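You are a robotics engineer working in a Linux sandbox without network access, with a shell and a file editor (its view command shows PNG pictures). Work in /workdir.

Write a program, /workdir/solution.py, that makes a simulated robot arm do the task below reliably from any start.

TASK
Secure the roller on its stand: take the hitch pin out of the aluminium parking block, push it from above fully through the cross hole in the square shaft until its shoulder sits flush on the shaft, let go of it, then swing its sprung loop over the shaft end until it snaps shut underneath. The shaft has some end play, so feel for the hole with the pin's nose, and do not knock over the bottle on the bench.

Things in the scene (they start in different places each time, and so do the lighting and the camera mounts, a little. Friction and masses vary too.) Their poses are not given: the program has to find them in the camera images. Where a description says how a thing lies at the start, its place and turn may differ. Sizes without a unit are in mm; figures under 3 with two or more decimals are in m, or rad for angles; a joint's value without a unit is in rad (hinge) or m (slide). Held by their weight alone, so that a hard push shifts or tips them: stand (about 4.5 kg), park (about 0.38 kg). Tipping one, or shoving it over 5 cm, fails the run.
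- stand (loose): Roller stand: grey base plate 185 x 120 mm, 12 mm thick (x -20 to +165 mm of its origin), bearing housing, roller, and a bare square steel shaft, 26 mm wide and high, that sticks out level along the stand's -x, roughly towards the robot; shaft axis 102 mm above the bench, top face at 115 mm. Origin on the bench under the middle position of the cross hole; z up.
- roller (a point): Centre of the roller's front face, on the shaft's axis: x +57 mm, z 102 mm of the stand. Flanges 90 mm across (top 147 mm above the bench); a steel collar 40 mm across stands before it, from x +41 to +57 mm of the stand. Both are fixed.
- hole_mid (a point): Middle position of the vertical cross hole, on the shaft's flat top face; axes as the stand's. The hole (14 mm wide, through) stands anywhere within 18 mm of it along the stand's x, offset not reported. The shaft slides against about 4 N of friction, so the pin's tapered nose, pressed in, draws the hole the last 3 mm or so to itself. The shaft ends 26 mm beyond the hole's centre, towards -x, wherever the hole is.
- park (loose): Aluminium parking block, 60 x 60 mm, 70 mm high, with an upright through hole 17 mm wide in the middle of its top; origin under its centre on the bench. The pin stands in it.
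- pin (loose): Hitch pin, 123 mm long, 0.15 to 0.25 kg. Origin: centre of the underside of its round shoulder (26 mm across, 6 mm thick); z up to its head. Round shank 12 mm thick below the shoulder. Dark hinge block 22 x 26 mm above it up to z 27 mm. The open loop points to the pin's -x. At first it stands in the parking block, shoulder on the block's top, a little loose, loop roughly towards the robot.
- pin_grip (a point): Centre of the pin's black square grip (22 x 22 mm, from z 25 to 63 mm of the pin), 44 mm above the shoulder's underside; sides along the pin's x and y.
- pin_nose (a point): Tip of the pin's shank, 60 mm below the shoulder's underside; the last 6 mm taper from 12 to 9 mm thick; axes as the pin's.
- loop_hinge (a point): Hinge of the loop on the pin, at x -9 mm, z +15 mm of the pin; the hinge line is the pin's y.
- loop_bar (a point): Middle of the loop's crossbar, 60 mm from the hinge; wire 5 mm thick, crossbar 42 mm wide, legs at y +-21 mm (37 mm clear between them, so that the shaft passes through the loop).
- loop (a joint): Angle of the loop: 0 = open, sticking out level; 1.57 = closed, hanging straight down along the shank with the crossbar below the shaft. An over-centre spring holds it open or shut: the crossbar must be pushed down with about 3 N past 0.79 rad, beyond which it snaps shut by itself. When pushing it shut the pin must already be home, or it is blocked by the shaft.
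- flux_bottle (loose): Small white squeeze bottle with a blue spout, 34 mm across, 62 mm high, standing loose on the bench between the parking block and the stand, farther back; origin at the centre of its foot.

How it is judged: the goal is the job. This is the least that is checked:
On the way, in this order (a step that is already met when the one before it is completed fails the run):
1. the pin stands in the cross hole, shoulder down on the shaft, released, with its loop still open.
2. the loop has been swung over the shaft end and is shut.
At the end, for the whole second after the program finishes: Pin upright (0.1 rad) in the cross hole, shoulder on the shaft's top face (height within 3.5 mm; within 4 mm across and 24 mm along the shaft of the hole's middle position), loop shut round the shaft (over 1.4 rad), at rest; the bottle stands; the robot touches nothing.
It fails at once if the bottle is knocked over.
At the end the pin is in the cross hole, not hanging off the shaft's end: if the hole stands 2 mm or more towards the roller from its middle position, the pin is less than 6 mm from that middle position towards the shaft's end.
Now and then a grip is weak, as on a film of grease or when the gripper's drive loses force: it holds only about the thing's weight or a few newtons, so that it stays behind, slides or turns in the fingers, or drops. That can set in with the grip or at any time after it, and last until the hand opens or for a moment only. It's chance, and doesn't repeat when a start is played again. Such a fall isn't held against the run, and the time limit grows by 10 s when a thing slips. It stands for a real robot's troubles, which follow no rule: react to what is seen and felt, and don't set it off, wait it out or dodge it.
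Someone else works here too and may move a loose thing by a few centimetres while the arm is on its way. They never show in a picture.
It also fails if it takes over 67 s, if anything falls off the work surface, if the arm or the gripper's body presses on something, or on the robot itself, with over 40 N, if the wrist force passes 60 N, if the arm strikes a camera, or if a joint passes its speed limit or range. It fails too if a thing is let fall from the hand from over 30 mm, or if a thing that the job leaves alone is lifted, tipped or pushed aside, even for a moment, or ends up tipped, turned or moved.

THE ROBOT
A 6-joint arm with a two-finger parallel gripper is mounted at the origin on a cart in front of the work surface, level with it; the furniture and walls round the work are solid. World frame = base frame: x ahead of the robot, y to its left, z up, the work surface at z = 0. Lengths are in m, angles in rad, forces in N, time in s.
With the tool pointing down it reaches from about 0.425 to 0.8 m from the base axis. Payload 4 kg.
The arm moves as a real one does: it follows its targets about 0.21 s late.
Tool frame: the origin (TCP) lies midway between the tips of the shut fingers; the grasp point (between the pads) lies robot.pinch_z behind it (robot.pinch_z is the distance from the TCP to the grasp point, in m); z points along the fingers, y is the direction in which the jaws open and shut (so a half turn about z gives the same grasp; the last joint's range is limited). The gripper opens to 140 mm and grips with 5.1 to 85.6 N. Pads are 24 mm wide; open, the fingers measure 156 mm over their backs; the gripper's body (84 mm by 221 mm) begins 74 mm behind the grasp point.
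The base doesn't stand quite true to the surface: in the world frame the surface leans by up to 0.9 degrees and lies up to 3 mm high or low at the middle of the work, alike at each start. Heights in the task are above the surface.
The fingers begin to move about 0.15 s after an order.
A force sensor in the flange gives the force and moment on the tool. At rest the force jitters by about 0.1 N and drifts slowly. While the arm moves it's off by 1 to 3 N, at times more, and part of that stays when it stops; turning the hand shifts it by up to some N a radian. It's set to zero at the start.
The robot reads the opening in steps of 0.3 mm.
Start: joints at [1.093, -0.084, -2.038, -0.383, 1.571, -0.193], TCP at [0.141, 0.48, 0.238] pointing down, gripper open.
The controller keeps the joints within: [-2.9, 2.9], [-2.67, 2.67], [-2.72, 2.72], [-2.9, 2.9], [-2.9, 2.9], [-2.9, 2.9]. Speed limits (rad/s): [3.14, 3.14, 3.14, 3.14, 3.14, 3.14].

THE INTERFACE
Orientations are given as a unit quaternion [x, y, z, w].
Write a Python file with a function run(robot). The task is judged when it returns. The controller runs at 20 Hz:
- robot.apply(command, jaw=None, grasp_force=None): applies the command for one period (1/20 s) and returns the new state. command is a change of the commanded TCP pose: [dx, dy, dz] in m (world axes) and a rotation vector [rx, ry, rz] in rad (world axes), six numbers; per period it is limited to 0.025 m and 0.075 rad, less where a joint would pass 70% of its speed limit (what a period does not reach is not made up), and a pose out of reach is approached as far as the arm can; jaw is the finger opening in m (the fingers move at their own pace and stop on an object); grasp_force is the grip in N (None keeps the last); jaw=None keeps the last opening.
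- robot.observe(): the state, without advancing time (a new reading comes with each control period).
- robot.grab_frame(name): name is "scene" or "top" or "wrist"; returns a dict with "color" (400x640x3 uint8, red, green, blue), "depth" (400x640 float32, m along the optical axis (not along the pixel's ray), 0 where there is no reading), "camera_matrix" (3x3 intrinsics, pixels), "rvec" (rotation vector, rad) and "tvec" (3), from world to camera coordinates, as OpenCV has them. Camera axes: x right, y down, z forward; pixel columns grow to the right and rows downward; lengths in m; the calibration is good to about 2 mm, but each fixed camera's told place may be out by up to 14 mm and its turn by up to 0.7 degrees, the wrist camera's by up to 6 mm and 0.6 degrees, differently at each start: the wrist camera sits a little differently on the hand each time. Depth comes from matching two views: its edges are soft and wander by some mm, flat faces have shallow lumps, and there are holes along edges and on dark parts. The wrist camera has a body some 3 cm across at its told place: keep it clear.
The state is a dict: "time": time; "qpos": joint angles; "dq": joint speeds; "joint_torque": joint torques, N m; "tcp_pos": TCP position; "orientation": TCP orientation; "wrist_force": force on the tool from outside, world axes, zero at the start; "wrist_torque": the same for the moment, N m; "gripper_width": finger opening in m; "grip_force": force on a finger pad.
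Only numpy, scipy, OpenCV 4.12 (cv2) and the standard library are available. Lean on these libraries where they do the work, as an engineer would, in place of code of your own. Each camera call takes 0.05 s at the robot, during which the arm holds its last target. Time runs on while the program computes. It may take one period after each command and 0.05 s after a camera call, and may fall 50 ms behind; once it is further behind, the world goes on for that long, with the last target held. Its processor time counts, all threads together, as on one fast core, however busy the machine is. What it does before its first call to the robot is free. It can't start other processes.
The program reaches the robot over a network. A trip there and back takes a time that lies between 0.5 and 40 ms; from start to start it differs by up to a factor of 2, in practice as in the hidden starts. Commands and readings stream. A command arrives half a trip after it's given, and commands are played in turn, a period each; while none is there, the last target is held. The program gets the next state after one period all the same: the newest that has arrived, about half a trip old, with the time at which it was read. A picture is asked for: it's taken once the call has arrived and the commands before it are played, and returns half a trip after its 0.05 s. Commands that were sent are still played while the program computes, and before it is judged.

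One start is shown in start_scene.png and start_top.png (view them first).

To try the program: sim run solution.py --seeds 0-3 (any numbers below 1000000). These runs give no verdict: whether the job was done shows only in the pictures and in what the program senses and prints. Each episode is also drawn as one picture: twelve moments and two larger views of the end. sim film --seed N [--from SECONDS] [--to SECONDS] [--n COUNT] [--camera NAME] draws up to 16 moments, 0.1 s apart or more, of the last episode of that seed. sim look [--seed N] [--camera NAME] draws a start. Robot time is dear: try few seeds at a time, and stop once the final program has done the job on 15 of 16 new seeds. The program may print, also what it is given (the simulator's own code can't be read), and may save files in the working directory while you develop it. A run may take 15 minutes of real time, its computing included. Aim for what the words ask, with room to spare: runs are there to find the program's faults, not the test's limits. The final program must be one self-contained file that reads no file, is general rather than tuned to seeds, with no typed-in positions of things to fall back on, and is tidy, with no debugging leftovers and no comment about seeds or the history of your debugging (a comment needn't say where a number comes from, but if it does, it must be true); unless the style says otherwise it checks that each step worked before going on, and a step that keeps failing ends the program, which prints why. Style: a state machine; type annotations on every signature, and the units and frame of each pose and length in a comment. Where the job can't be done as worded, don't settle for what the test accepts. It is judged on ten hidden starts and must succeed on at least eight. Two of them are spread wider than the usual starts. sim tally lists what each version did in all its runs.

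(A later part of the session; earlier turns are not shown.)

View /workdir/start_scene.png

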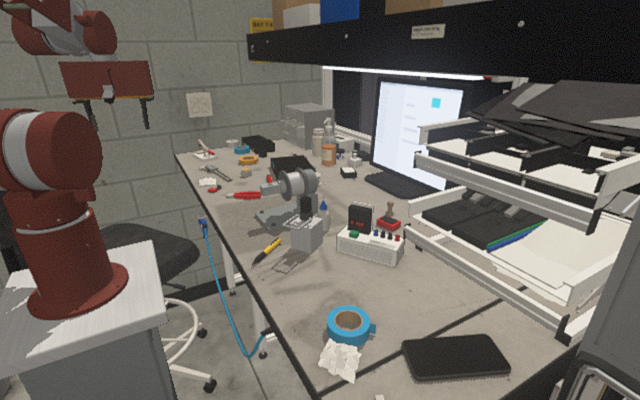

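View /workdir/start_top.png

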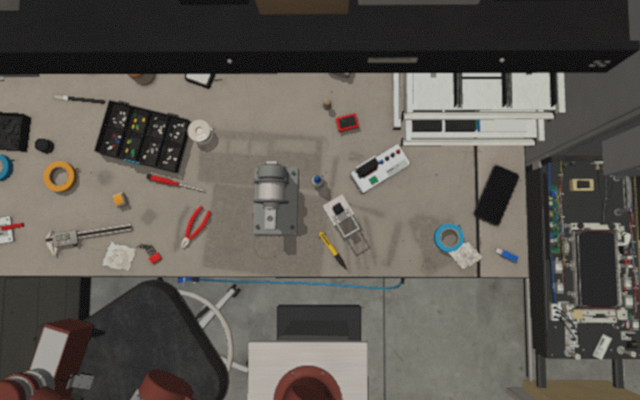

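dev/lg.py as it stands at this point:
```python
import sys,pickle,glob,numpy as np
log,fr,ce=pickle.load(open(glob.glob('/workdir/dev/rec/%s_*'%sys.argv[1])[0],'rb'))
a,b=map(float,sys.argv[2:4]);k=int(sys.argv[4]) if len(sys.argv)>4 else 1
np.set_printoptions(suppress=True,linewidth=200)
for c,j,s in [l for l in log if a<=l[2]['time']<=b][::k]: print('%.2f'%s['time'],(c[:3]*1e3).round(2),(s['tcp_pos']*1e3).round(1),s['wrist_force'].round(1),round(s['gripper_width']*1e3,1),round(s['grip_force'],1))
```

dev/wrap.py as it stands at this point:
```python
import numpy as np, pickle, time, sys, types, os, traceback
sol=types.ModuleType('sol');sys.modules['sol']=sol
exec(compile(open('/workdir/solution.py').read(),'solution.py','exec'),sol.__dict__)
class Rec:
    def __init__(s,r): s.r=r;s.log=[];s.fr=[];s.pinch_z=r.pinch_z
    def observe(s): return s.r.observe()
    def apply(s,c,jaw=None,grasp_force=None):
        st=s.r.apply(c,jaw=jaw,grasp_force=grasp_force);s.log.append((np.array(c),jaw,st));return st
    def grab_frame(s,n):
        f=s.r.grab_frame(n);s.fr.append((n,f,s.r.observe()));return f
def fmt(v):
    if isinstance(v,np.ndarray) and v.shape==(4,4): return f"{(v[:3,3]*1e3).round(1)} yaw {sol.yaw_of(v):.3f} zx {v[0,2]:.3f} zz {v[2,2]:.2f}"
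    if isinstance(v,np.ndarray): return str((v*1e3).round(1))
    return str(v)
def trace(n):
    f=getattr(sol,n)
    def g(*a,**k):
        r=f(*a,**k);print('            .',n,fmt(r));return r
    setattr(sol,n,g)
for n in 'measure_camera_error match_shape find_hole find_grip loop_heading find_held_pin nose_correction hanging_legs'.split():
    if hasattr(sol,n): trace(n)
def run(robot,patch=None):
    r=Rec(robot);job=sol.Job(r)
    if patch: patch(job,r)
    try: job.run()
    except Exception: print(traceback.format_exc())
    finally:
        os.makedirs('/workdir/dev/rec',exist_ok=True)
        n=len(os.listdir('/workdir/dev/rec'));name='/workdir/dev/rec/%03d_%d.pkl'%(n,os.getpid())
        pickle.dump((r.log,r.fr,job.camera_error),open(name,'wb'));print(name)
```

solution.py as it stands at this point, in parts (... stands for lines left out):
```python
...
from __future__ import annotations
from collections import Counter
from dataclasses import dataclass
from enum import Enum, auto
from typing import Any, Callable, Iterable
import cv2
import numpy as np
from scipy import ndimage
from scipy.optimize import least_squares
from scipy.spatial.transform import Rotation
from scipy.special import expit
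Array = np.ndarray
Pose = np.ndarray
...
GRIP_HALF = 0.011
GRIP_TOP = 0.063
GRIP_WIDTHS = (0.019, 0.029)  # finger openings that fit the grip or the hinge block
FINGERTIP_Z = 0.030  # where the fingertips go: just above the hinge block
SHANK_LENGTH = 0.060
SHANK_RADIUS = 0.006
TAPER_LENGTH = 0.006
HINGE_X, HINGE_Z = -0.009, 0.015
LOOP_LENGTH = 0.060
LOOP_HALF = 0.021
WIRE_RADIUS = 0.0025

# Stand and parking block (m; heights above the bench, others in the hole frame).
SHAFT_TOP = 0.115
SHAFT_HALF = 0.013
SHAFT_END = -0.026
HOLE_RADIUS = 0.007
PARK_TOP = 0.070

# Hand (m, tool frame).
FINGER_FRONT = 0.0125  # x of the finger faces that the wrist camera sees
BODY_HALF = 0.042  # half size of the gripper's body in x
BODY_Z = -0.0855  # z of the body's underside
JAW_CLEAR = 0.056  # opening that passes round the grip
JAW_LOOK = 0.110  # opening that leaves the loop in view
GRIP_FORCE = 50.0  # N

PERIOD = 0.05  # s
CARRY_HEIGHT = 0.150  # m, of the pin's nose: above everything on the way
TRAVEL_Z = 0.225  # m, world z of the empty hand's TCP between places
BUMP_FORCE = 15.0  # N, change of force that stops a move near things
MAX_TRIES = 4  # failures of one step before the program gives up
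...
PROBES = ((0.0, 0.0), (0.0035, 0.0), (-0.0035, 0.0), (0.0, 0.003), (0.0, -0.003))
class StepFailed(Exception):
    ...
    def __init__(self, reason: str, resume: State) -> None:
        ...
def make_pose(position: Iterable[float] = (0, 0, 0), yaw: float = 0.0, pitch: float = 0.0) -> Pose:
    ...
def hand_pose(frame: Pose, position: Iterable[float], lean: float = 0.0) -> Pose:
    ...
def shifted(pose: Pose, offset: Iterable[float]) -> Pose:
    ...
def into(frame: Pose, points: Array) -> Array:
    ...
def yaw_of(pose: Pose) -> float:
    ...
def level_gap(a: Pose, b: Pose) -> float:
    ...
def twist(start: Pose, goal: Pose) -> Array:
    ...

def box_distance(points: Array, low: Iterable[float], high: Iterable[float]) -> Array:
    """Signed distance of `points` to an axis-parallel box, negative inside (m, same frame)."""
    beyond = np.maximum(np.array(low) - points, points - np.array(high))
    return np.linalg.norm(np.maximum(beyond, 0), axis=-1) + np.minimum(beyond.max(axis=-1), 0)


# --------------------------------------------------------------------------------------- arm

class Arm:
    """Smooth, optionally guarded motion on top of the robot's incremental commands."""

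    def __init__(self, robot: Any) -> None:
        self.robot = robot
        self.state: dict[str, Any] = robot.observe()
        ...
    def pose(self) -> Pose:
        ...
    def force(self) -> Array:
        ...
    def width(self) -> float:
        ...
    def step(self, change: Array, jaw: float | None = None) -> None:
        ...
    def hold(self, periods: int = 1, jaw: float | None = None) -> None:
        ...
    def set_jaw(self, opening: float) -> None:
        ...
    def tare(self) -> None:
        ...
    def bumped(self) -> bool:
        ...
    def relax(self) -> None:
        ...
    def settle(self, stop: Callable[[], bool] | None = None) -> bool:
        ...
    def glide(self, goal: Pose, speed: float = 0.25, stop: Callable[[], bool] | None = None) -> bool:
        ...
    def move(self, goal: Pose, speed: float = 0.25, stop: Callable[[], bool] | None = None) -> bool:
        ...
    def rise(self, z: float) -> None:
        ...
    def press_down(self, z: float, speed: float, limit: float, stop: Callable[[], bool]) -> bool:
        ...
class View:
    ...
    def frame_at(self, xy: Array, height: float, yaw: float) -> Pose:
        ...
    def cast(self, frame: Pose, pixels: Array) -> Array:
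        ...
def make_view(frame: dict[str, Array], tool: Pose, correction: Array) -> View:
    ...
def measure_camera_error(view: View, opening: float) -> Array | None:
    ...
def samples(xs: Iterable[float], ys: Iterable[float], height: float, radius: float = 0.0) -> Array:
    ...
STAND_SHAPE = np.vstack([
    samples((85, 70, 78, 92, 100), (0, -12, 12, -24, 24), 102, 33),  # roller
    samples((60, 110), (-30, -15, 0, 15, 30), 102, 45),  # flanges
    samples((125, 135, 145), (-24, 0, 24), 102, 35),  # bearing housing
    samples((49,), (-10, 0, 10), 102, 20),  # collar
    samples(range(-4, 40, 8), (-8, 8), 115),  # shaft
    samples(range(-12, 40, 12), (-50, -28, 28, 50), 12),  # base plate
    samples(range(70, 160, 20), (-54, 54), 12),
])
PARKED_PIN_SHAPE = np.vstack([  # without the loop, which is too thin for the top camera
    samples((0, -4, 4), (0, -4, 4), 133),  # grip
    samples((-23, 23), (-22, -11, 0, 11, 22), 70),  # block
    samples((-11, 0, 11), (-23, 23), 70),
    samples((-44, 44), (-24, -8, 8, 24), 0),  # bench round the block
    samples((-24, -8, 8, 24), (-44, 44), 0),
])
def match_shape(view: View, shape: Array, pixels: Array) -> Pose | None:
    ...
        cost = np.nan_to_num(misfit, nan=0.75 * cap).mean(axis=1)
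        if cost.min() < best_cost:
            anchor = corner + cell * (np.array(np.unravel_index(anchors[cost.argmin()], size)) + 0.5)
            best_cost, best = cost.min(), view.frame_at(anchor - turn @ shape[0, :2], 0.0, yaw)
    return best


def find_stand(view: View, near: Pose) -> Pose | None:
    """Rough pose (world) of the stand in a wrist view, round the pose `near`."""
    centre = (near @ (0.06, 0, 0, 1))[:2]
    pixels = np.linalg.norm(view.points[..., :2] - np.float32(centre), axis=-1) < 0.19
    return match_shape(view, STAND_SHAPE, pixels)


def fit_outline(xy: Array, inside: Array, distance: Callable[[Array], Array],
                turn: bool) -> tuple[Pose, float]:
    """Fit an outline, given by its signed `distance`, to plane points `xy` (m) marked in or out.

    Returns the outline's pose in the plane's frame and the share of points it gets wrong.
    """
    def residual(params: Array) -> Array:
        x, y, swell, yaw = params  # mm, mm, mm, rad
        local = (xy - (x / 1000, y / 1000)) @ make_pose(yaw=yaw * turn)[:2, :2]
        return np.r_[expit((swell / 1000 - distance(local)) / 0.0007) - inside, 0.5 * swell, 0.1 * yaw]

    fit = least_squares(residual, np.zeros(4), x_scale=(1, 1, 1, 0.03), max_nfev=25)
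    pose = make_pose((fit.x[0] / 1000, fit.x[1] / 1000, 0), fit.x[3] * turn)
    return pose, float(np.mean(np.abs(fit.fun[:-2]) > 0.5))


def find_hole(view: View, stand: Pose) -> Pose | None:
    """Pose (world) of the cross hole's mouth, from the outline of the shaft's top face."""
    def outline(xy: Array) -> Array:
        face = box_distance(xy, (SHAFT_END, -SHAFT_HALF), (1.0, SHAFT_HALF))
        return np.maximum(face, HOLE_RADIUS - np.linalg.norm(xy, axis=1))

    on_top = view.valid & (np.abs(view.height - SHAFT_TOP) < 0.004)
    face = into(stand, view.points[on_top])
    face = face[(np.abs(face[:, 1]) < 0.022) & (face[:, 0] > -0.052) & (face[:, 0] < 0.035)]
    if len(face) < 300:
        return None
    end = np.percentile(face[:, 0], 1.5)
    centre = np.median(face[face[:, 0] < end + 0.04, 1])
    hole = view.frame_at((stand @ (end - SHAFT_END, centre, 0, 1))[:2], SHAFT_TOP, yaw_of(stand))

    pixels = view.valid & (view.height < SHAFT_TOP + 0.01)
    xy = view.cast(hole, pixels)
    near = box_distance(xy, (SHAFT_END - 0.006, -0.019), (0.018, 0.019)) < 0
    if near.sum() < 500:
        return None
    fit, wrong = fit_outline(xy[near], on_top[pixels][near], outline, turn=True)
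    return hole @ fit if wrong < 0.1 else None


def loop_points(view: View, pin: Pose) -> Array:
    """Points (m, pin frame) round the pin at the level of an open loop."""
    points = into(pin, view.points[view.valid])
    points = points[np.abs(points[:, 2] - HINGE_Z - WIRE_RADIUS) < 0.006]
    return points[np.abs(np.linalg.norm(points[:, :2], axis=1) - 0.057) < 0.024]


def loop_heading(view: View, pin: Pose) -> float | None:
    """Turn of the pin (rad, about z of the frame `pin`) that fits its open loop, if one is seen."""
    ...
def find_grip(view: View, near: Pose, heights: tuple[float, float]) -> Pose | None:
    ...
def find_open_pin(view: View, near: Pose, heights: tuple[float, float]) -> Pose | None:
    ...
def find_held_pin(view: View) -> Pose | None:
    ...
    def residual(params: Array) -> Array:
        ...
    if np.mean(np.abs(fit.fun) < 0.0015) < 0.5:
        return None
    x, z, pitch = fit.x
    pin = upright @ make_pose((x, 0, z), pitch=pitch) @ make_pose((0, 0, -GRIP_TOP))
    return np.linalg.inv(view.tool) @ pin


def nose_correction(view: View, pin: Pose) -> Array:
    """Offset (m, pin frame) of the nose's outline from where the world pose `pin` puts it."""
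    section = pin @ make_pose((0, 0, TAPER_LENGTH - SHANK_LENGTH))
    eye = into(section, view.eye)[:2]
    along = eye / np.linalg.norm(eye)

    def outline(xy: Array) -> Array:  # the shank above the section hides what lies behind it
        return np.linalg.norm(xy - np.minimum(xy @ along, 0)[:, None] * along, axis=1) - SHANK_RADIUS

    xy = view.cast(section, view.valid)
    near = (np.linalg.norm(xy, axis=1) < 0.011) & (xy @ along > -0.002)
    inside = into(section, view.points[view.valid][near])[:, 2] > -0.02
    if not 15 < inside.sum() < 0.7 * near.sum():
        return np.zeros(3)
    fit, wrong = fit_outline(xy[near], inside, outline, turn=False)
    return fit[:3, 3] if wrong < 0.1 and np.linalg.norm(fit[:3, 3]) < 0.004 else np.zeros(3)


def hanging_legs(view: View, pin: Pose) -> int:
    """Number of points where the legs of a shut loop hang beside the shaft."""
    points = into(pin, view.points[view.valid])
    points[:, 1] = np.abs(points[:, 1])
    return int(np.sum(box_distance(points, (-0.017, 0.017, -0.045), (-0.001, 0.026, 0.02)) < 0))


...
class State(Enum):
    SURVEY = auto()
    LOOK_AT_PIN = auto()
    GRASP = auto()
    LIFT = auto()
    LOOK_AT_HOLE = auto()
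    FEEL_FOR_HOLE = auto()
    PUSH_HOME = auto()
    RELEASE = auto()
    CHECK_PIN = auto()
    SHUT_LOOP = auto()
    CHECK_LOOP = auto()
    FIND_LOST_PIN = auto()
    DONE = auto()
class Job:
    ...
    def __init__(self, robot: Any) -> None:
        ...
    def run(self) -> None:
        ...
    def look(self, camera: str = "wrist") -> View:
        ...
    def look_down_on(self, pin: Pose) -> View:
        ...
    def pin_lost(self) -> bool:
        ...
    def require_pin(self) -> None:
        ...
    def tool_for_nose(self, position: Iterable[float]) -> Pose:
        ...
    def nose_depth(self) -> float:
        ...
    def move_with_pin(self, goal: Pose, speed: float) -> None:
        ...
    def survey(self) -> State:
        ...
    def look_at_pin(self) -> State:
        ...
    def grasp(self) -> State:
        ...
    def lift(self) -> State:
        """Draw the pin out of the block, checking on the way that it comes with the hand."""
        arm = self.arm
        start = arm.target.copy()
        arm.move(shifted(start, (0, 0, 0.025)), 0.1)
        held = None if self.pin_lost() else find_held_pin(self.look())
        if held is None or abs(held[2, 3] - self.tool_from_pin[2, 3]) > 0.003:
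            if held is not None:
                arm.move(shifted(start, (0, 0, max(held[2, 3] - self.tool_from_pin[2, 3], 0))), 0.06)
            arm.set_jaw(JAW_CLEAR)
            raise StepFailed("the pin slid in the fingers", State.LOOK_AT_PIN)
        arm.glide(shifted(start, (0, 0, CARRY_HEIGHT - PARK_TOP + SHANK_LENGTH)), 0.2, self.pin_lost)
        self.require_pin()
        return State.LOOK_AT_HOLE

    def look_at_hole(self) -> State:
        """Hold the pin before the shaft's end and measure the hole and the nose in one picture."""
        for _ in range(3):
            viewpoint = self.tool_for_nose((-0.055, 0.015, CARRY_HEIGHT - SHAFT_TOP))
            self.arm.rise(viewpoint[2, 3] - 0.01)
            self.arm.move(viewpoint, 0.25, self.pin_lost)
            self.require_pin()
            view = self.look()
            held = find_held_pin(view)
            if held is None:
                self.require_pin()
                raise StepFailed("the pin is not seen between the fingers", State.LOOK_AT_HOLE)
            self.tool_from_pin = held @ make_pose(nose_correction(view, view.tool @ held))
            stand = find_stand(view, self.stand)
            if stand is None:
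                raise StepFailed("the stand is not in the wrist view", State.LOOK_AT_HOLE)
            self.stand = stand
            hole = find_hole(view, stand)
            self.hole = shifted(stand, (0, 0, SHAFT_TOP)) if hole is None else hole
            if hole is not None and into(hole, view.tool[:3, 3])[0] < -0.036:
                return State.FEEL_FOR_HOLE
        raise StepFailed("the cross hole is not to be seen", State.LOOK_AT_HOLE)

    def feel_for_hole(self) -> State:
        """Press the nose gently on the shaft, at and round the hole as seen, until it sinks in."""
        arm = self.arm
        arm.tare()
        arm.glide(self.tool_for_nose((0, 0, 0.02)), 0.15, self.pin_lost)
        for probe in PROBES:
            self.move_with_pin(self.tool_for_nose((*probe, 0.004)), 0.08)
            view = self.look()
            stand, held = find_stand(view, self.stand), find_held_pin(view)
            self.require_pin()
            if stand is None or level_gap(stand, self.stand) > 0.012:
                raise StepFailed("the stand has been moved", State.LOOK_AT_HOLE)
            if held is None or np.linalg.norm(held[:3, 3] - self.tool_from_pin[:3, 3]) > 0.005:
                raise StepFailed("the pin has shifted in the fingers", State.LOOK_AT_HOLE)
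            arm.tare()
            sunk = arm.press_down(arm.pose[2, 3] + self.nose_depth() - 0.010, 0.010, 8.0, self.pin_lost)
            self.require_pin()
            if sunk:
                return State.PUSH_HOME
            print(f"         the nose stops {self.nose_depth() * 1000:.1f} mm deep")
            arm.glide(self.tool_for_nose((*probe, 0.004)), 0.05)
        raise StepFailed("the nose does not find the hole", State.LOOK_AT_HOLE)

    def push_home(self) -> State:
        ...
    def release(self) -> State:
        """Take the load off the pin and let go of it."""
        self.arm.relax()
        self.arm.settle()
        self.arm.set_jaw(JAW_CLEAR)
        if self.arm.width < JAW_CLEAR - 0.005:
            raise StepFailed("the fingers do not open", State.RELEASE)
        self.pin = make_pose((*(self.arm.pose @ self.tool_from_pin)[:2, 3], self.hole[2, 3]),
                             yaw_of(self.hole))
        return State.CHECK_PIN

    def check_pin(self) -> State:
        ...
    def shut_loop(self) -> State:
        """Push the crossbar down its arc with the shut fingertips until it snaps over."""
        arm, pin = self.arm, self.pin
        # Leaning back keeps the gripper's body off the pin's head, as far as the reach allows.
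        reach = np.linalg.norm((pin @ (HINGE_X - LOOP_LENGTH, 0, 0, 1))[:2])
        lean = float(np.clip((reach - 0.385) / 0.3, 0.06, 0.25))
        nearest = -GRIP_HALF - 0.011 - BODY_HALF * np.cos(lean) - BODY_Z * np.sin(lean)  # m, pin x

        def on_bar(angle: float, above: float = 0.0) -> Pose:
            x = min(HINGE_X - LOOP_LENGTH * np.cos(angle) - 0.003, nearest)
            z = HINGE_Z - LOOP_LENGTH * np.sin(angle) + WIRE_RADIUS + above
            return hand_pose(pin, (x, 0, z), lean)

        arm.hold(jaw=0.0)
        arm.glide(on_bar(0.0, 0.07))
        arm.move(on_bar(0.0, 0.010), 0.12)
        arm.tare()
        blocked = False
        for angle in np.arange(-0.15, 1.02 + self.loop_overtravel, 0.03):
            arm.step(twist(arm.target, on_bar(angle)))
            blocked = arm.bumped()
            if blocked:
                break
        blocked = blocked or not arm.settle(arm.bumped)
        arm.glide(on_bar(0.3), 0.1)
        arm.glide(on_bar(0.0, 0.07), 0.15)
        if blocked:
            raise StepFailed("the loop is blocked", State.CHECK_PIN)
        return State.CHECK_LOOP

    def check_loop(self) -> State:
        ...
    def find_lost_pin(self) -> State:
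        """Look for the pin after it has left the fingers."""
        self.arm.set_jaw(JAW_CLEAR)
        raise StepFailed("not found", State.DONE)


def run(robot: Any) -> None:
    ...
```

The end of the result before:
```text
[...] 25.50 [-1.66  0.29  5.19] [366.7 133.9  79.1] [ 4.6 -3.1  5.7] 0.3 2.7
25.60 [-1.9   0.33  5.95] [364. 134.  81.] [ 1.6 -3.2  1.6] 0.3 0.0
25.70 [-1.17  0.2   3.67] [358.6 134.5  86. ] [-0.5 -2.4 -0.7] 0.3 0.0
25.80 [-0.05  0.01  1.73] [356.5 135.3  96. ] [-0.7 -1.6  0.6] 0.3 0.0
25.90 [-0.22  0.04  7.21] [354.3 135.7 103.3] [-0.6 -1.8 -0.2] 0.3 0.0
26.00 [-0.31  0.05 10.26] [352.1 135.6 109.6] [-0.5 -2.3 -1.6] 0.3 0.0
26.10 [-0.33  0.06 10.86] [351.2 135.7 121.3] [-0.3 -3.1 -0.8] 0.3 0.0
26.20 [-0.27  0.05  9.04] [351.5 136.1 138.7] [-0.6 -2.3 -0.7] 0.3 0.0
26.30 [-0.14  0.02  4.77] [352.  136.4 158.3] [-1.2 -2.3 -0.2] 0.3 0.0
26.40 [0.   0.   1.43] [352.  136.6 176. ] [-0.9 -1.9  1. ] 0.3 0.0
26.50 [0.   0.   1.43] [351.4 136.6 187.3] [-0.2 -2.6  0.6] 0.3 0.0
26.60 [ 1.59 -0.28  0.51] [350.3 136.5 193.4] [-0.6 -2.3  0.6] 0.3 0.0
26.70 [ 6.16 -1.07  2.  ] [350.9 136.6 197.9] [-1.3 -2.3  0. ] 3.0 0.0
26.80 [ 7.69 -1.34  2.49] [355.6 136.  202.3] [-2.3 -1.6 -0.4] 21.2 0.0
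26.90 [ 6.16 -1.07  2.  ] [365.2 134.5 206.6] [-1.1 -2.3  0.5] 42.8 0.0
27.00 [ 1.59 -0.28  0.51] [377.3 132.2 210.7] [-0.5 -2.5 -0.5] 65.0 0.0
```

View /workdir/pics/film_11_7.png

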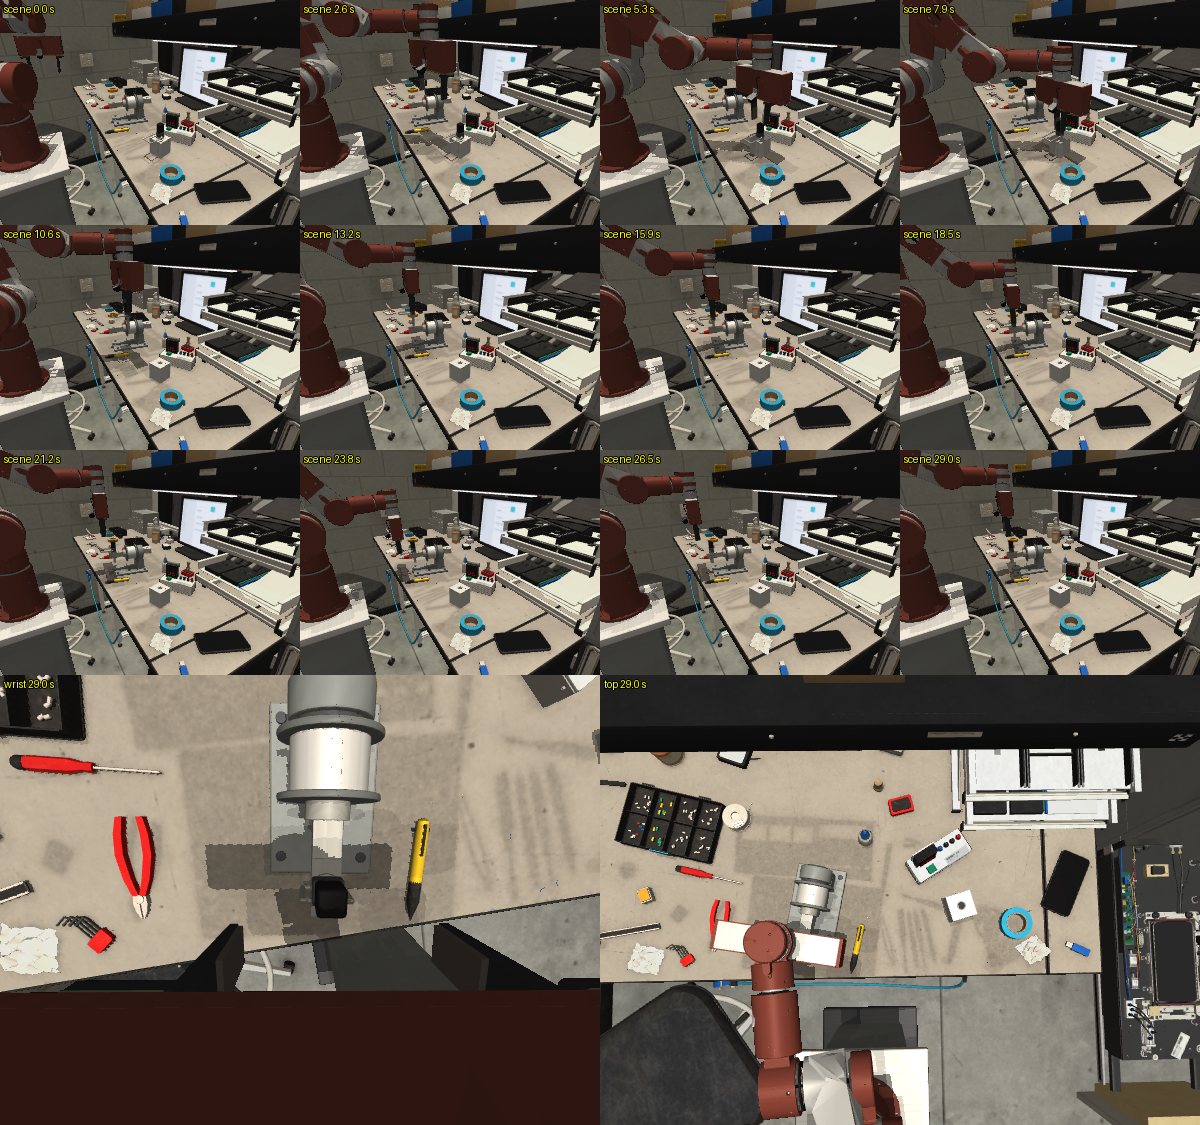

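```bash
cd /workdir; python3 - <<'E'
s=open('solution.py').read()
def rep(a,b):
    global s
    assert s.count(a)==1,(s.count(a),a)
    s=s.replace(a,b)
def between(a,b,new):
    global s
    i=s.index(a);j=s.index(b,i);s=s[:i]+new+s[j:]
rep('''# --------------------------------------------------------------------------------------- arm
''','''def rod_distance(radial: Array, axial: Array, radius: float, start: float, end: float) -> Array:
    """Signed distance to a cylinder of points given by their place across and along it (m)."""
    return box_distance(np.stack([radial, axial], axis=-1), (-radius, start), (radius, end))


# --------------------------------------------------------------------------------------- arm
''')
between('def find_stand','def fit_outline','''def stand_distance(points: Array) -> Array:
    """Signed distance of `points` (m, stand frame) to the shaft and the round parts on it."""
    radial = np.hypot(points[:, 1], points[:, 2] - SHAFT_TOP + SHAFT_HALF)
    shaft = box_distance(points, (-0.044, -SHAFT_HALF, SHAFT_TOP - 2 * SHAFT_HALF),
                         (0.05, SHAFT_HALF, SHAFT_TOP))
    return np.min([shaft, *(rod_distance(radial, points[:, 0], *rod) for rod in STAND_RODS)], axis=0)


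def find_stand(view: View, near: Pose) -> Pose | None:
    """Pose (world) of the stand in a wrist view, looked for round the pose `near`."""
    centre = (near @ (0.06, 0, 0, 1))[:2]
    pixels = np.linalg.norm(view.points[..., :2] - np.float32(centre), axis=-1) < 0.19
    rough = match_shape(view, STAND_SHAPE, pixels)
    if rough is None:
        return None
    points = into(rough, view.points[pixels & view.valid])
    points = points[(stand_distance(points) < 0.012) & (points[:, 2] > 0.1)]
    points = points[::len(points) // 1500 + 1]

    def nudge(params: Array) -> Pose:
        return make_pose(params[:3], params[3])

    fit = least_squares(lambda params: stand_distance(into(nudge(params), points)), np.zeros(4),
                        loss="cauchy", f_scale=0.001, x_scale=(0.001, 0.001, 0.001, 0.01), max_nfev=25)
    return rough @ nudge(fit.x) if np.mean(np.abs(fit.fun) < 0.002) > 0.5 else None


''')
rep('''PARK_TOP = 0.070
''','''PARK_TOP = 0.070
# Collar, flange, roller, flange and bearing housing: radius, first x, last x (m, stand frame).
STAND_RODS = ((0.020, 0.041, 0.057), (0.045, 0.057, 0.063), (0.033, 0.063, 0.107),
              (0.045, 0.107, 0.113), (0.035, 0.120, 0.150))
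''')
between('def fit_outline','def loop_points','''def find_hole(view: View, stand: Pose) -> Pose | None:
    """Pose (world) of the cross hole's mouth, from the outline of the shaft's top face."""
    on_top = view.valid & (np.abs(view.height - SHAFT_TOP) < 0.004)
    face = into(stand, view.points[on_top])
    face = face[box_distance(face[:, :2], (-0.052, -0.016), (0.035, 0.016)) < 0]
    if len(face) < 300:
        return None
    rough_x = np.percentile(face[:, 0], 1.5) - SHAFT_END
    rough = view.frame_at((stand @ (rough_x, 0, 0, 1))[:2], SHAFT_TOP, yaw_of(stand))

    pixels = view.valid & (view.height < SHAFT_TOP + 0.01)
    xy = view.cast(rough, pixels)
    near = box_distance(xy, (SHAFT_END - 0.006, -0.019), (0.018, 0.019)) < 0
    xy, inside = xy[near], on_top[pixels][near]
    if len(xy) < 500:
        return None

    def residual(params: Array) -> Array:
        local, swell = xy - params[:2], params[2]  # m; the camera blurs edges in or out by `swell`
        outline = np.maximum(box_distance(local, (SHAFT_END, -SHAFT_HALF), (1.0, SHAFT_HALF)),
                             HOLE_RADIUS - np.linalg.norm(local, axis=1))
        return expit((swell - outline) / 0.0007) - inside

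    fit = least_squares(residual, np.zeros(3), x_scale=0.001, max_nfev=25)
    return rough @ make_pose((*fit.x[:2], 0)) if np.mean(np.abs(fit.fun) > 0.5) < 0.1 else None


''')
between('def nose_correction','def hanging_legs','')
rep("held @ make_pose(nose_correction(view, view.tool @ held))","held")
rep("level_gap(stand, self.stand) > 0.012","level_gap(stand, self.stand) > 0.004")
rep("arm.move(shifted(start, (0, 0, 0.025)), 0.1)","arm.move(shifted(start, (0, 0, 0.025)), 0.04)")
rep("0))), 0.06)\n            arm.set_jaw","0))), 0.04)\n            arm.set_jaw")
rep("SHANK_LENGTH)), 0.2, self.pin_lost)","SHANK_LENGTH)), 0.12, self.pin_lost)")
between('        # Leaning back keeps','        arm.hold(jaw=0.0)','''        # Leaning back keeps the gripper's body off the pin's head, as far as the reach allows.
        reach = np.linalg.norm((pin @ (-0.053, 0, 0, 1))[:2])  # m, of the TCP at the arc's end
        lean = float(np.clip((reach - 0.38) / 0.28, 0.0, 0.25))
        behind = 0.008 - 0.02 * lean  # m, from the crossbar back to the TCP
        skew = yaw_of(np.linalg.inv(pin) @ self.hole)  # rad, from the pin's x to the shaft's

        def on_bar(angle: float, above: float = 0.0) -> Pose:
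            """TCP pose (world) `above` (m) the crossbar at the loop's `angle` (rad)."""
            # The pads cling to the bar: they keep to its arc, and line it up with the shaft.
            frame = pin @ make_pose(yaw=skew * np.clip(angle / 0.4, 0, 1))
            x = HINGE_X - LOOP_LENGTH * np.cos(angle) - behind
            z = HINGE_Z - LOOP_LENGTH * np.sin(angle) + WIRE_RADIUS + above
            return hand_pose(frame, (x, 0, z), lean)

''')
rep("1.02 + self.loop_overtravel","0.94 + self.loop_overtravel")
rep('''        self.arm.set_jaw(JAW_CLEAR)
        raise StepFailed("not found"''','''        self.arm.set_jaw(JAW_LOOK)
        self.arm.rise(0.24)
        self.arm.settle()
        self.look(); self.look("top")
        for w in (0.0, 0.5, 1.0):
            self.arm.move(hand_pose(make_pose(w * self.hole[:3, 3] * (1, 1, 0) + (1 - w) * self.park[:3, 3] * (1, 1, 0)), (-0.03, 0, 0.22)))
            self.look()
        raise StepFailed("not found"''')
open('solution.py','w').write(s)
w=open('dev/wrap.py').read()
w=w.replace("match_shape find_hole","find_stand find_hole")
open('dev/wrap.py','w').write(w)
E
sim run dev/wrap.py --seeds 7-14 > dev/out.txt; grep -v '^ *\. \(find_grip\|measure\|hang\)' dev/out.txt | grep -v ' s  [A-Z]'
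```

```text
seed 7: ran (29.3 s, 0.83 s of it while the program computed)
  peaks (forces smoothed over 0.04 s; joint_speed as a share of its limit): {'wrist_N': 12.53, 'joint_speed': 0.43}
  printed:
                . loop_heading 0.25000000000000155
                . find_held_pin [-0.3 -0.  29.9] yaw 0.000 zx -0.001 zz -1.00
                . find_held_pin [-0.4 -0.  29.8] yaw -0.000 zx -0.002 zz -1.00
                . find_stand [427.9 121.7  -3.3] yaw -0.187 zx 0.000 zz 1.00
                . find_hole [421.5 123.9 111.5] yaw -0.187 zx 0.000 zz 1.00
                . find_stand [428.3 121.2  -2.9] yaw -0.185 zx 0.000 zz 1.00
                . find_held_pin [-0.4  0.  29.8] yaw -0.000 zx -0.000 zz -1.00
                . loop_heading 0.03000000000000158
                . find_stand [428.  121.2  -2.9] yaw -0.183 zx 0.000 zz 1.00
                . loop_heading None
    Done: the pin is home and its loop is shut.
    /workdir/dev/rec/008_1470.pkl
seed 8: ran (30.25 s, 0.83 s of it while the program computed)
  peaks (forces smoothed over 0.04 s; joint_speed as a share of its limit): {'wrist_N': 12.05, 'joint_speed': 0.46}
  printed:
                . loop_heading -0.5599999999999989
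                . loop_heading -0.019999999999998463
                . find_held_pin [ 0.1  0.  30.1] yaw -0.000 zx -0.009 zz -1.00
                . find_held_pin [ 0.   0.  29.9] yaw 0.000 zx -0.007 zz -1.00
                . find_stand [440.6 166.9  -4.1] yaw 0.194 zx 0.000 zz 1.00
                . find_hole [453.8 170.  110.2] yaw 0.194 zx 0.000 zz 1.00
                . find_stand [440.5 168.2  -3.7] yaw 0.188 zx 0.000 zz 1.00
                . find_held_pin [ 0.1 -0.  30. ] yaw -0.000 zx -0.010 zz -1.00
                . loop_heading 0.06000000000000161
                . find_stand [440.9 167.4  -3.7] yaw 0.195 zx 0.000 zz 1.00
                . loop_heading None
    Done: the pin is home and its loop is shut.
    /workdir/dev/rec/011_1474.pkl
seed 9: ran (28.05 s, 0.82 s of it while the program computed)
  peaks (forces smoothed over 0.04 s; joint_speed as a share of its limit): {'wrist_N': 8.46, 'joint_speed': 0.37}; upsets: ['stand was moved 22 mm at 15.6 s']
  printed:
                . loop_heading -0.599999999999999
                . loop_heading -0.009999999999998455
                . find_held_pin [ 1.  -0.  30.8] yaw -0.000 zx -0.039 zz -1.00
                . find_held_pin [ 1.1  0.  30.8] yaw -0.000 zx -0.040 zz -1.00
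                . find_stand [487.9 126.7  -2.5] yaw 0.193 zx 0.000 zz 1.00
                . find_hole [495.9 129.1 110.5] yaw 0.193 zx 0.000 zz 1.00
                . find_stand [487.6 126.5  -2.3] yaw 0.196 zx 0.000 zz 1.00
                . find_held_pin [ 1.2  0.  30.5] yaw -0.000 zx -0.040 zz -1.00
                . find_stand [481.9 105.5  -2.3] yaw 0.197 zx 0.000 zz 1.00
             CHECK_PIN failed: no pin with an open loop stands in the shaft
             FIND_LOST_PIN failed: not found
    Giving up in FIND_LOST_PIN: not found
    /workdir/dev/rec/010_1472.pkl
seed 10: ran (29.97 s, 0.79 s of it while the program computed)
  peaks (forces smoothed over 0.04 s; joint_speed as a share of its limit): {'wrist_N': 10.05, 'joint_speed': 0.44}
  printed:
                . loop_heading -0.2599999999999987
                . find_held_pin [ 0.2  0.  29.6] yaw 0.000 zx -0.011 zz -1.00
                . find_held_pin [-0.1  0.  29.7] yaw -0.000 zx -0.006 zz -1.00
                . find_stand [538.5 128.   -2.6] yaw -0.242 zx 0.000 zz 1.00
                . find_hole [539.3 128.5 110.9] yaw -0.242 zx 0.000 zz 1.00
                . find_stand [538.4 128.1  -1.8] yaw -0.244 zx 0.000 zz 1.00
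                . find_held_pin [ 0.   0.  29.5] yaw 0.000 zx -0.009 zz -1.00
                . loop_heading 0.04000000000000159
                . find_stand [538.5 127.7  -1.9] yaw -0.241 zx 0.000 zz 1.00
                . loop_heading None
    Done: the pin is home and its loop is shut.
    /workdir/dev/rec/009_1471.pkl
seed 11: ran (30.62 s, 0.88 s of it while the program computed)
  peaks (forces smoothed over 0.04 s; joint_speed as a share of its limit): {'wrist_N': 9.61, 'joint_speed': 0.62}
  printed:
                . loop_heading 0.770000000000002
                . loop_heading 0.020000000000001572
                . find_held_pin [-0.9 -0.  30.3] yaw 0.000 zx -0.005 zz -1.00
                . find_held_pin [-0.8 -0.  30.2] yaw 0.000 zx -0.006 zz -1.00
                . find_stand [415.1 229.2  -4.9] yaw -0.331 zx 0.000 zz 1.00
                . find_hole [404.1 234.4 109.4] yaw -0.331 zx 0.000 zz 1.00
                . find_stand [415.5 229.3  -4.5] yaw -0.328 zx 0.000 zz 1.00
                . find_held_pin [-1.1  0.  30.1] yaw 0.000 zx 0.003 zz -1.00
                . loop_heading 0.10000000000000164
                . find_stand [415.5 229.2  -4.6] yaw -0.329 zx 0.000 zz 1.00
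                . loop_heading None
    Done: the pin is home and its loop is shut.
    /workdir/dev/rec/014_1505.pkl
seed 12: ran (29.63 s, 0.81 s of it while the program computed)
  peaks (forces smoothed over 0.04 s; joint_speed as a share of its limit): {'wrist_N': 10.84, 'joint_speed': 0.54}
  printed:
                . loop_heading 0.560000000000002
                . loop_heading 0.010000000000001563
                . find_held_pin [-0.6  0.  30. ] yaw -0.000 zx -0.002 zz -1.00
                . find_held_pin [-0.2 -0.  29.9] yaw -0.000 zx -0.006 zz -1.00
                . find_stand [481.  123.9  -2.8] yaw -0.226 zx 0.000 zz 1.00
                . find_hole [476.9 126.2 111.3] yaw -0.226 zx 0.000 zz 1.00
                . find_stand [481.3 124.   -2.2] yaw -0.229 zx 0.000 zz 1.00
                . find_held_pin [-0.6 -0.  29.8] yaw 0.000 zx -0.001 zz -1.00
                . loop_heading 0.03000000000000158
                . find_stand [481.4 124.2  -2.3] yaw -0.231 zx 0.000 zz 1.00
                . loop_heading None
    Done: the pin is home and its loop is shut.
    /workdir/dev/rec/012_1508.pkl
seed 13: ran (30.61 s, 0.98 s of it while the program computed)
  peaks (forces smoothed over 0.04 s; joint_speed as a share of its limit): {'wrist_N': 11.05, 'joint_speed': 0.55}; upsets: ['stand was moved 32 mm at 2.1 s']
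  printed:
                . loop_heading 0.540000000000002
                . loop_heading 1.5543122344752192e-15
                . find_held_pin [-0.1  0.  30.3] yaw -0.000 zx -0.016 zz -1.00
                . find_held_pin [-0.3 -0.  30.2] yaw -0.000 zx -0.015 zz -1.00
                . find_stand [523.5 137.2  -0.9] yaw -0.163 zx 0.000 zz 1.00
                . find_hole [510.2 141.5 112.9] yaw -0.163 zx 0.000 zz 1.00
                . find_held_pin [ 0.   0.  30.2] yaw -0.000 zx -0.018 zz -1.00
                . find_stand [523.7 136.7  -1.4] yaw -0.163 zx 0.000 zz 1.00
                . find_hole [509.8 140.6 112.7] yaw -0.163 zx 0.000 zz 1.00
                . find_stand [523.7 137.3  -1.2] yaw -0.167 zx 0.000 zz 1.00
                . find_held_pin [-0.1 -0.  30. ] yaw 0.000 zx -0.018 zz -1.00
                . loop_heading 0.12000000000000166
                . find_stand [523.7 137.1  -1.2] yaw -0.167 zx 0.000 zz 1.00
                . loop_heading None
    Done: the pin is home and its loop is shut.
    /workdir/dev/rec/013_1511.pkl
seed 14: ran (29.22 s, 0.88 s of it while the program computed)
  peaks (forces smoothed over 0.04 s; joint_speed as a share of its limit): {'wrist_N': 9.41, 'joint_speed': 0.42}
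  printed:
                . loop_heading 0.12000000000000166
                . find_held_pin [-0.2  0.  30.1] yaw -0.000 zx -0.010 zz -1.00
                . find_held_pin [-0.1 -0.  30. ] yaw -0.000 zx -0.011 zz -1.00
                . find_stand [477.7 147.4  -3.2] yaw 0.252 zx 0.000 zz 1.00
                . find_hole [483.  150.  111.3] yaw 0.252 zx 0.000 zz 1.00
                . find_stand [477.9 147.1  -2.6] yaw 0.252 zx 0.000 zz 1.00
                . find_held_pin [-0.3  0.  29.8] yaw -0.000 zx -0.008 zz -1.00
                . loop_heading 0.06000000000000161
                . find_stand [477.9 147.7  -2.6] yaw 0.248 zx 0.000 zz 1.00
                . loop_heading None
    Done: the pin is home and its loop is shut.
    /workdir/dev/rec/015_1530.pkl
seed 7 drawn, picture: /workdir/pics/film_19_7.png
seed 8 drawn, picture: /workdir/pics/film_19_8.png
seed 9 drawn, picture: /workdir/pics/film_19_9.png
seed 10 drawn, picture: /workdir/pics/film_19_10.png
seed 11 drawn, picture: /workdir/pics/film_19_11.png
seed 12 drawn, picture: /workdir/pics/film_19_12.png
seed 13 drawn, picture: /workdir/pics/film_19_13.png
seed 14 drawn, picture: /workdir/pics/film_19_14.png
8 run
```

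```bash
cd /workdir; grep -A28 '^seed 9: ran' dev/out.txt; python3 dev/lg.py 010 14.5 23 3; sim film --seed 9 --from 15 --to 24 --n 12 --camera wrist; grep -c . dev/out.txt; grep 'find_grip' dev/out.txt | tail -40 | head -0; python3 dev/lg.py 013 19 22 2; sim tally
```

View /workdir/pics/film_19_9.png

```text
seed 9: ran (28.05 s, 0.82 s of it while the program computed)
  peaks (forces smoothed over 0.04 s; joint_speed as a share of its limit): {'wrist_N': 8.46, 'joint_speed': 0.37}; upsets: ['stand was moved 22 mm at 15.6 s']
  printed:
      0.0 s  SURVEY
                . measure_camera_error [ 2.7 -2.9  5.1]
      0.4 s  LOOK_AT_PIN
                . find_grip [483.1 -55.7  68. ] yaw 0.000 zx 0.000 zz 1.00
                . loop_heading -0.599999999999999
                . find_grip [482.5 -56.4  68.1] yaw -0.600 zx 0.000 zz 1.00
                . loop_heading -0.009999999999998455
      5.7 s  GRASP
                . find_grip [482.6 -56.4  68.1] yaw -0.610 zx 0.000 zz 1.00
      8.8 s  LIFT
                . find_held_pin [ 1.  -0.  30.8] yaw -0.000 zx -0.039 zz -1.00
     11.0 s  LOOK_AT_HOLE
                . find_held_pin [ 1.1  0.  30.8] yaw -0.000 zx -0.040 zz -1.00
                . find_stand [487.9 126.7  -2.5] yaw 0.193 zx 0.000 zz 1.00
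                . find_hole [495.9 129.1 110.5] yaw 0.193 zx 0.000 zz 1.00
     12.5 s  FEEL_FOR_HOLE
                . find_stand [487.6 126.5  -2.3] yaw 0.196 zx 0.000 zz 1.00
                . find_held_pin [ 1.2  0.  30.5] yaw -0.000 zx -0.040 zz -1.00
     16.1 s  PUSH_HOME
     19.0 s  RELEASE
     20.0 s  CHECK_PIN
                . find_grip None
                . find_stand [481.9 105.5  -2.3] yaw 0.197 zx 0.000 zz 1.00
             CHECK_PIN failed: no pin with an open loop stands in the shaft
     21.4 s  FIND_LOST_PIN
             FIND_LOST_PIN failed: not found
14.51 [0. 0. 0.] [495.8 129.1 204.8] [-1.3 -1.8 -2.5] 21.9 28.3
14.66 [ 0.   0.  -0.5] [495.8 129.1 204.7] [-1.5 -2.  -2.4] 21.9 28.3
14.81 [ 0.   0.  -0.5] [495.8 129.1 203.7] [-1.6 -1.7 -2. ] 21.9 28.3
14.96 [ 0.   0.  -0.5] [495.7 129.2 202.2] [-1.4 -1.6 -2.4] 21.9 28.3
15.11 [ 0.   0.  -0.5] [495.8 129.1 200.8] [-1.6 -1.3 -2.2] 21.9 28.3
15.26 [ 0.   0.  -0.5] [495.8 129.1 199.3] [-1.7 -1.7 -2.2] 21.9 28.3
15.41 [ 0.   0.  -0.5] [495.8 129.1 197.9] [-1.5 -1.7 -2.3] 21.9 28.3
15.56 [ 0.   0.  -0.5] [495.8 129.1 196.4] [-1.5 -1.7 -2.1] 21.9 28.3
15.71 [ 0.   0.  -0.5] [495.8 129.1 194.8] [-1.3 -1.6 -2.3] 21.9 28.3
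15.86 [ 0.   0.  -0.5] [495.8 129.1 193.3] [-1.3 -1.6 -2.2] 21.9 28.3
16.01 [ 0.   0.  -0.5] [495.8 129.1 191.8] [-1.7 -1.8 -2.2] 21.9 28.3
16.16 [ 0.    0.   -1.25] [495.8 129.1 190.4] [-1.8 -1.6 -2.2] 21.9 28.3
16.31 [ 0.    0.   -1.25] [495.9 129.1 188.6] [-1.7 -1.4 -2. ] 21.9 28.3
16.46 [ 0.    0.   -1.25] [495.8 129.1 185.1] [-1.5 -1.2 -2.3] 21.9 28.3
16.61 [ 0.    0.   -1.25] [495.8 129.1 181.5] [-1.4 -1.6 -2.5] 21.9 28.3
16.76 [ 0.    0.   -1.25] [495.8 129.1 177.9] [-2.  -2.  -2.2] 21.9 28.3
16.91 [ 0.    0.   -1.25] [495.8 129.1 174.1] [-1.6 -1.8 -2.5] 21.9 28.3
17.06 [ 0.    0.   -1.25] [495.8 129.1 170.4] [-1.6 -1.6 -2.4] 21.9 28.3
17.21 [ 0.    0.   -1.25] [495.8 129.1 166.7] [-1.8 -1.6 -2.2] 21.9 28.3
17.36 [ 0.    0.   -1.25] [495.8 129.1 162.9] [-1.7 -2.  -2.5] 21.9 28.3
17.51 [ 0.    0.   -1.25] [495.8 129.1 159.2] [-1.6 -1.7 -2. ] 21.9 28.3
17.66 [ 0.    0.   -1.25] [495.8 129.1 155.4] [-1.6 -1.7 -1.9] 21.9 28.3
17.81 [ 0.    0.   -1.25] [495.8 129.1 151.7] [-1.9 -1.6 -2.1] 21.9 28.3
17.96 [ 0.   0.  -0.4] [495.8 129.1 147.9] [-1.3 -1.5 -2.1] 21.9 28.3
18.11 [ 0.   0.  -0.4] [495.7 129.1 144.5] [-1.7 -1.7 -2.7] 21.9 28.3
18.26 [ 0.   0.  -0.4] [495.9 129.1 143. ] [-1.6 -1.8 -2.1] 21.9 28.3
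18.41 [ 0.   0.  -0.4] [496.2 129.2 142.1] [-1.6 -1.6 -1. ] 21.9 28.3
18.56 [ 0.    0.   -0.22] [497.  129.3 141.7] [-2.3 -1.2  3.9] 21.9 28.6
18.71 [0.   0.   0.27] [497.6 129.4 141.3] [-3.  -1.1  7.7] 21.9 28.5
18.86 [-0.01  0.    0.4 ] [497.8 129.4 141.3] [-3.2 -0.8  8.1] 21.9 28.3
19.01 [ 1.79  0.27 -0.25] [497.6 129.4 141.3] [-1.8 -0.7  7.4] 21.9 28.4
19.16 [0. 0. 0.] [497.4 129.4 141.4] [-2.7 -1.3  6.3] 21.9 28.2
19.31 [0. 0. 0.] [497.8 129.4 141.4] [-2.5 -1.3  5.2] 21.9 28.2
19.46 [0. 0. 0.] [498.  129.4 141.4] [-2.9 -0.7  4.7] 21.9 28.3
19.61 [0. 0. 0.] [497.1 129.2 140.1] [-1.9 -1.5 -0.6] 40.8 0.1
19.76 [0. 0. 0.] [497.1 129.3 140. ] [-1.8 -1.5 -0.5] 55.3 0.2
19.91 [0. 0. 0.] [497.2 129.4 140.2] [-1.7 -1.4 -0.4] 55.9 0.2
20.06 [0.   0.   4.72] [497.2 129.4 140.2] [-1.6 -1.1 -0.6] 55.9 0.2
20.21 [0.  0.  9.2] [496.  129.2 143.1] [-1.6 -1.3 -2. ] 55.9 0.2
20.36 [0.   0.   6.96] [497.1 129.4 161.5] [-1.9 -0.4 -1.6] 55.9 0.2
20.51 [0. 0. 0.] [498.5 129.4 185.4] [-0.8 -2.2  0.2] 55.9 0.0
20.66 [-4.89 -0.96  2.93] [498.3 129.3 199.1] [-0.6 -1.4  0.4] 57.6 0.0
20.81 [-3.58 -0.7   2.14] [491.1 127.9 205.3] [-0.9 -1.3 -0.5] 85.6 0.0
20.96 [0. 0. 0.] [480.1 126.1 213.7] [-2.1 -2.3 -0.1] 108.2 0.0
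21.11 [0. 0. 0.] [474.7 125.  217.3] [-1.8 -1.6 -0.3] 109.9 0.0
21.26 [0. 0. 0.] [473.  124.6 217.4] [-1.4 -1.6 -0.4] 109.9 0.0
21.63 [0. 0. 0.] [472.5 124.5 217.7] [-1.5 -1.4 -0.4] 109.9 0.0
21.78 [0. 0. 0.] [472.5 124.5 217.8] [-1.4 -1.4 -0.5] 109.9 0.0
21.93 [0.   0.   1.59] [472.5 124.5 217.8] [-1.4 -1.3 -0.6] 109.9 0.0
22.08 [0.   0.   5.18] [471.5 124.4 218. ] [-1.6 -1.4 -1.3] 109.9 0.0
22.23 [0. 0. 0.] [472.3 124.5 228.2] [-1.9 -1.4 -0.7] 109.9 0.0
22.38 [0. 0. 0.] [473.2 124.5 237.3] [-1.8 -1.5  0.1] 109.9 0.0
22.53 [0. 0. 0.] [472.4 124.5 238.3] [-1.4 -1.5 -0.4] 109.9 0.0
22.68 [0. 0. 0.] [472.4 124.5 238.9] [-1.4 -1.7 -0.5] 109.9 0.0
22.99 [-0.8 -7.2 -0.8] [472.4 124.3 239.3] [-1.5 -1.  -0.7] 109.9 0.0
picture: /workdir/pics/part_1_9.png
275
19.02 [ 0.   0.  -0.4] [510.1 140.5 149.5] [ 2.7  1.4 -2.1] 21.9 54.9
19.12 [ 0.   0.  -0.4] [510.  140.5 147.1] [ 2.8  1.8 -2.3] 21.9 54.9
19.22 [ 0.   0.  -0.4] [510.  140.5 145.5] [ 2.9  1.5 -2.1] 21.9 54.9
19.32 [ 0.   0.  -0.4] [510.  140.5 144.4] [ 2.6  1.5 -1.8] 21.9 54.9
19.42 [ 0.   0.  -0.4] [510.1 140.5 143.6] [ 2.4  2.1 -2.2] 21.9 54.9
19.52 [ 0.   0.  -0.4] [510.1 140.5 142.7] [ 2.4  1.7 -1.9] 21.9 54.9
19.62 [ 0.   0.  -0.4] [510.1 140.5 141.9] [ 2.3  2.1 -2. ] 21.9 54.9
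19.72 [ 0.   0.  -0.4] [510.4 140.5 141.5] [ 2.3  1.8 -1.4] 21.9 54.9
19.82 [ 0.   0.  -0.4] [511.  140.6 141.4] [1.2 1.8 3. ] 21.9 55.1
19.92 [-0.01  0.    0.02] [511.5 140.7 141.3] [-2.1  1.3  9.1] 21.9 55.3
20.02 [-0.09  0.    0.4 ] [512.  140.6 141.3] [-2.   1.4 10.6] 21.9 55.3
20.12 [0. 0. 0.] [512.1 140.6 141.3] [-1.8  1.1 10.2] 21.9 55.3
20.22 [0. 0. 0.] [512.1 140.6 141.3] [-2.   1.2  9.6] 21.9 55.3
20.32 [0. 0. 0.] [512.2 140.6 141.3] [-2.1  1.1  8.4] 21.9 55.3
20.42 [0. 0. 0.] [512.2 140.5 141.3] [-2.   1.   8.1] 21.9 55.2
20.52 [0. 0. 0.] [512.3 140.8 141.4] [1.2 2.6 4.3] 23.3 2.4
20.62 [0. 0. 0.] [511.4 140.4 140.1] [ 2.1  1.8 -1.1] 40.8 0.0
20.72 [0. 0. 0.] [511.9 140.6 140.7] [2.7 1.5 0.3] 53.9 0.0
20.82 [0. 0. 0.] [511.7 140.5 140.5] [ 2.1  1.4 -0. ] 55.6 0.0
20.92 [0. 0. 0.] [511.6 140.5 140.4] [ 2.4  1.5 -0.5] 55.9 0.0
21.02 [0.  0.  1.5] [511.7 140.5 140.5] [2.8 1.7 0.4] 55.9 0.0
21.12 [0.   0.   6.15] [511.2 140.5 140.1] [ 2.6  1.7 -0.1] 55.9 0.0
21.22 [0.   0.   8.47] [510.  140.2 142. ] [ 2.5  2.  -1.7] 55.9 0.0
21.32 [0.   0.   8.47] [510.8 140.4 152.3] [ 3.   2.1 -1.1] 55.9 0.0
21.42 [0.   0.   6.15] [511.5 140.4 166.5] [ 2.5  1.3 -0.7] 55.9 0.0
21.52 [0.  0.  1.5] [512.1 140.5 182. ] [ 2.2  1.3 -0.4] 55.9 0.0
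21.62 [-1.41  0.23  0.83] [512.7 140.6 195. ] [2.2 1.7 0.4] 55.9 0.0
21.72 [-4.99  0.8   2.93] [512.1 140.5 201.4] [2.8 1.8 0.2] 57.6 0.0
21.82 [-4.99  0.8   2.93] [508.3 140.4 204.7] [ 3.6  1.5 -0.8] 74.8 0.0
21.92 [-1.41  0.23  0.83] [501.4 141.8 210.4] [ 2.5  1.9 -0.6] 96.7 0.0
version 1, dev/cap0.py: 1 runs, on seeds 0; peak wrist force 0 N, highest fall 0 mm, largest shift of a thing to be left alone 0 mm
version 2, dev/cap1.py: 1 runs, on seeds 0; peak wrist force 1 N, highest fall 0 mm, largest shift of a thing to be left alone 0 mm
version 3, dev/cap2.py: 1 runs, on seeds 0; peak wrist force 7 N, highest fall 0 mm, largest shift of a thing to be left alone 0 mm
version 4, dev/wrap.py: 8 runs, on seeds 0-7; peak wrist force 17 N, highest fall 0 mm, largest shift of a thing to be left alone 3 mm
version 5, dev/wrap.py: 8 runs, on seeds 7-14; peak wrist force 12 N, highest fall 37 mm, largest shift of a thing to be left alone 2 mm
The program as it stands hasn't run.
```

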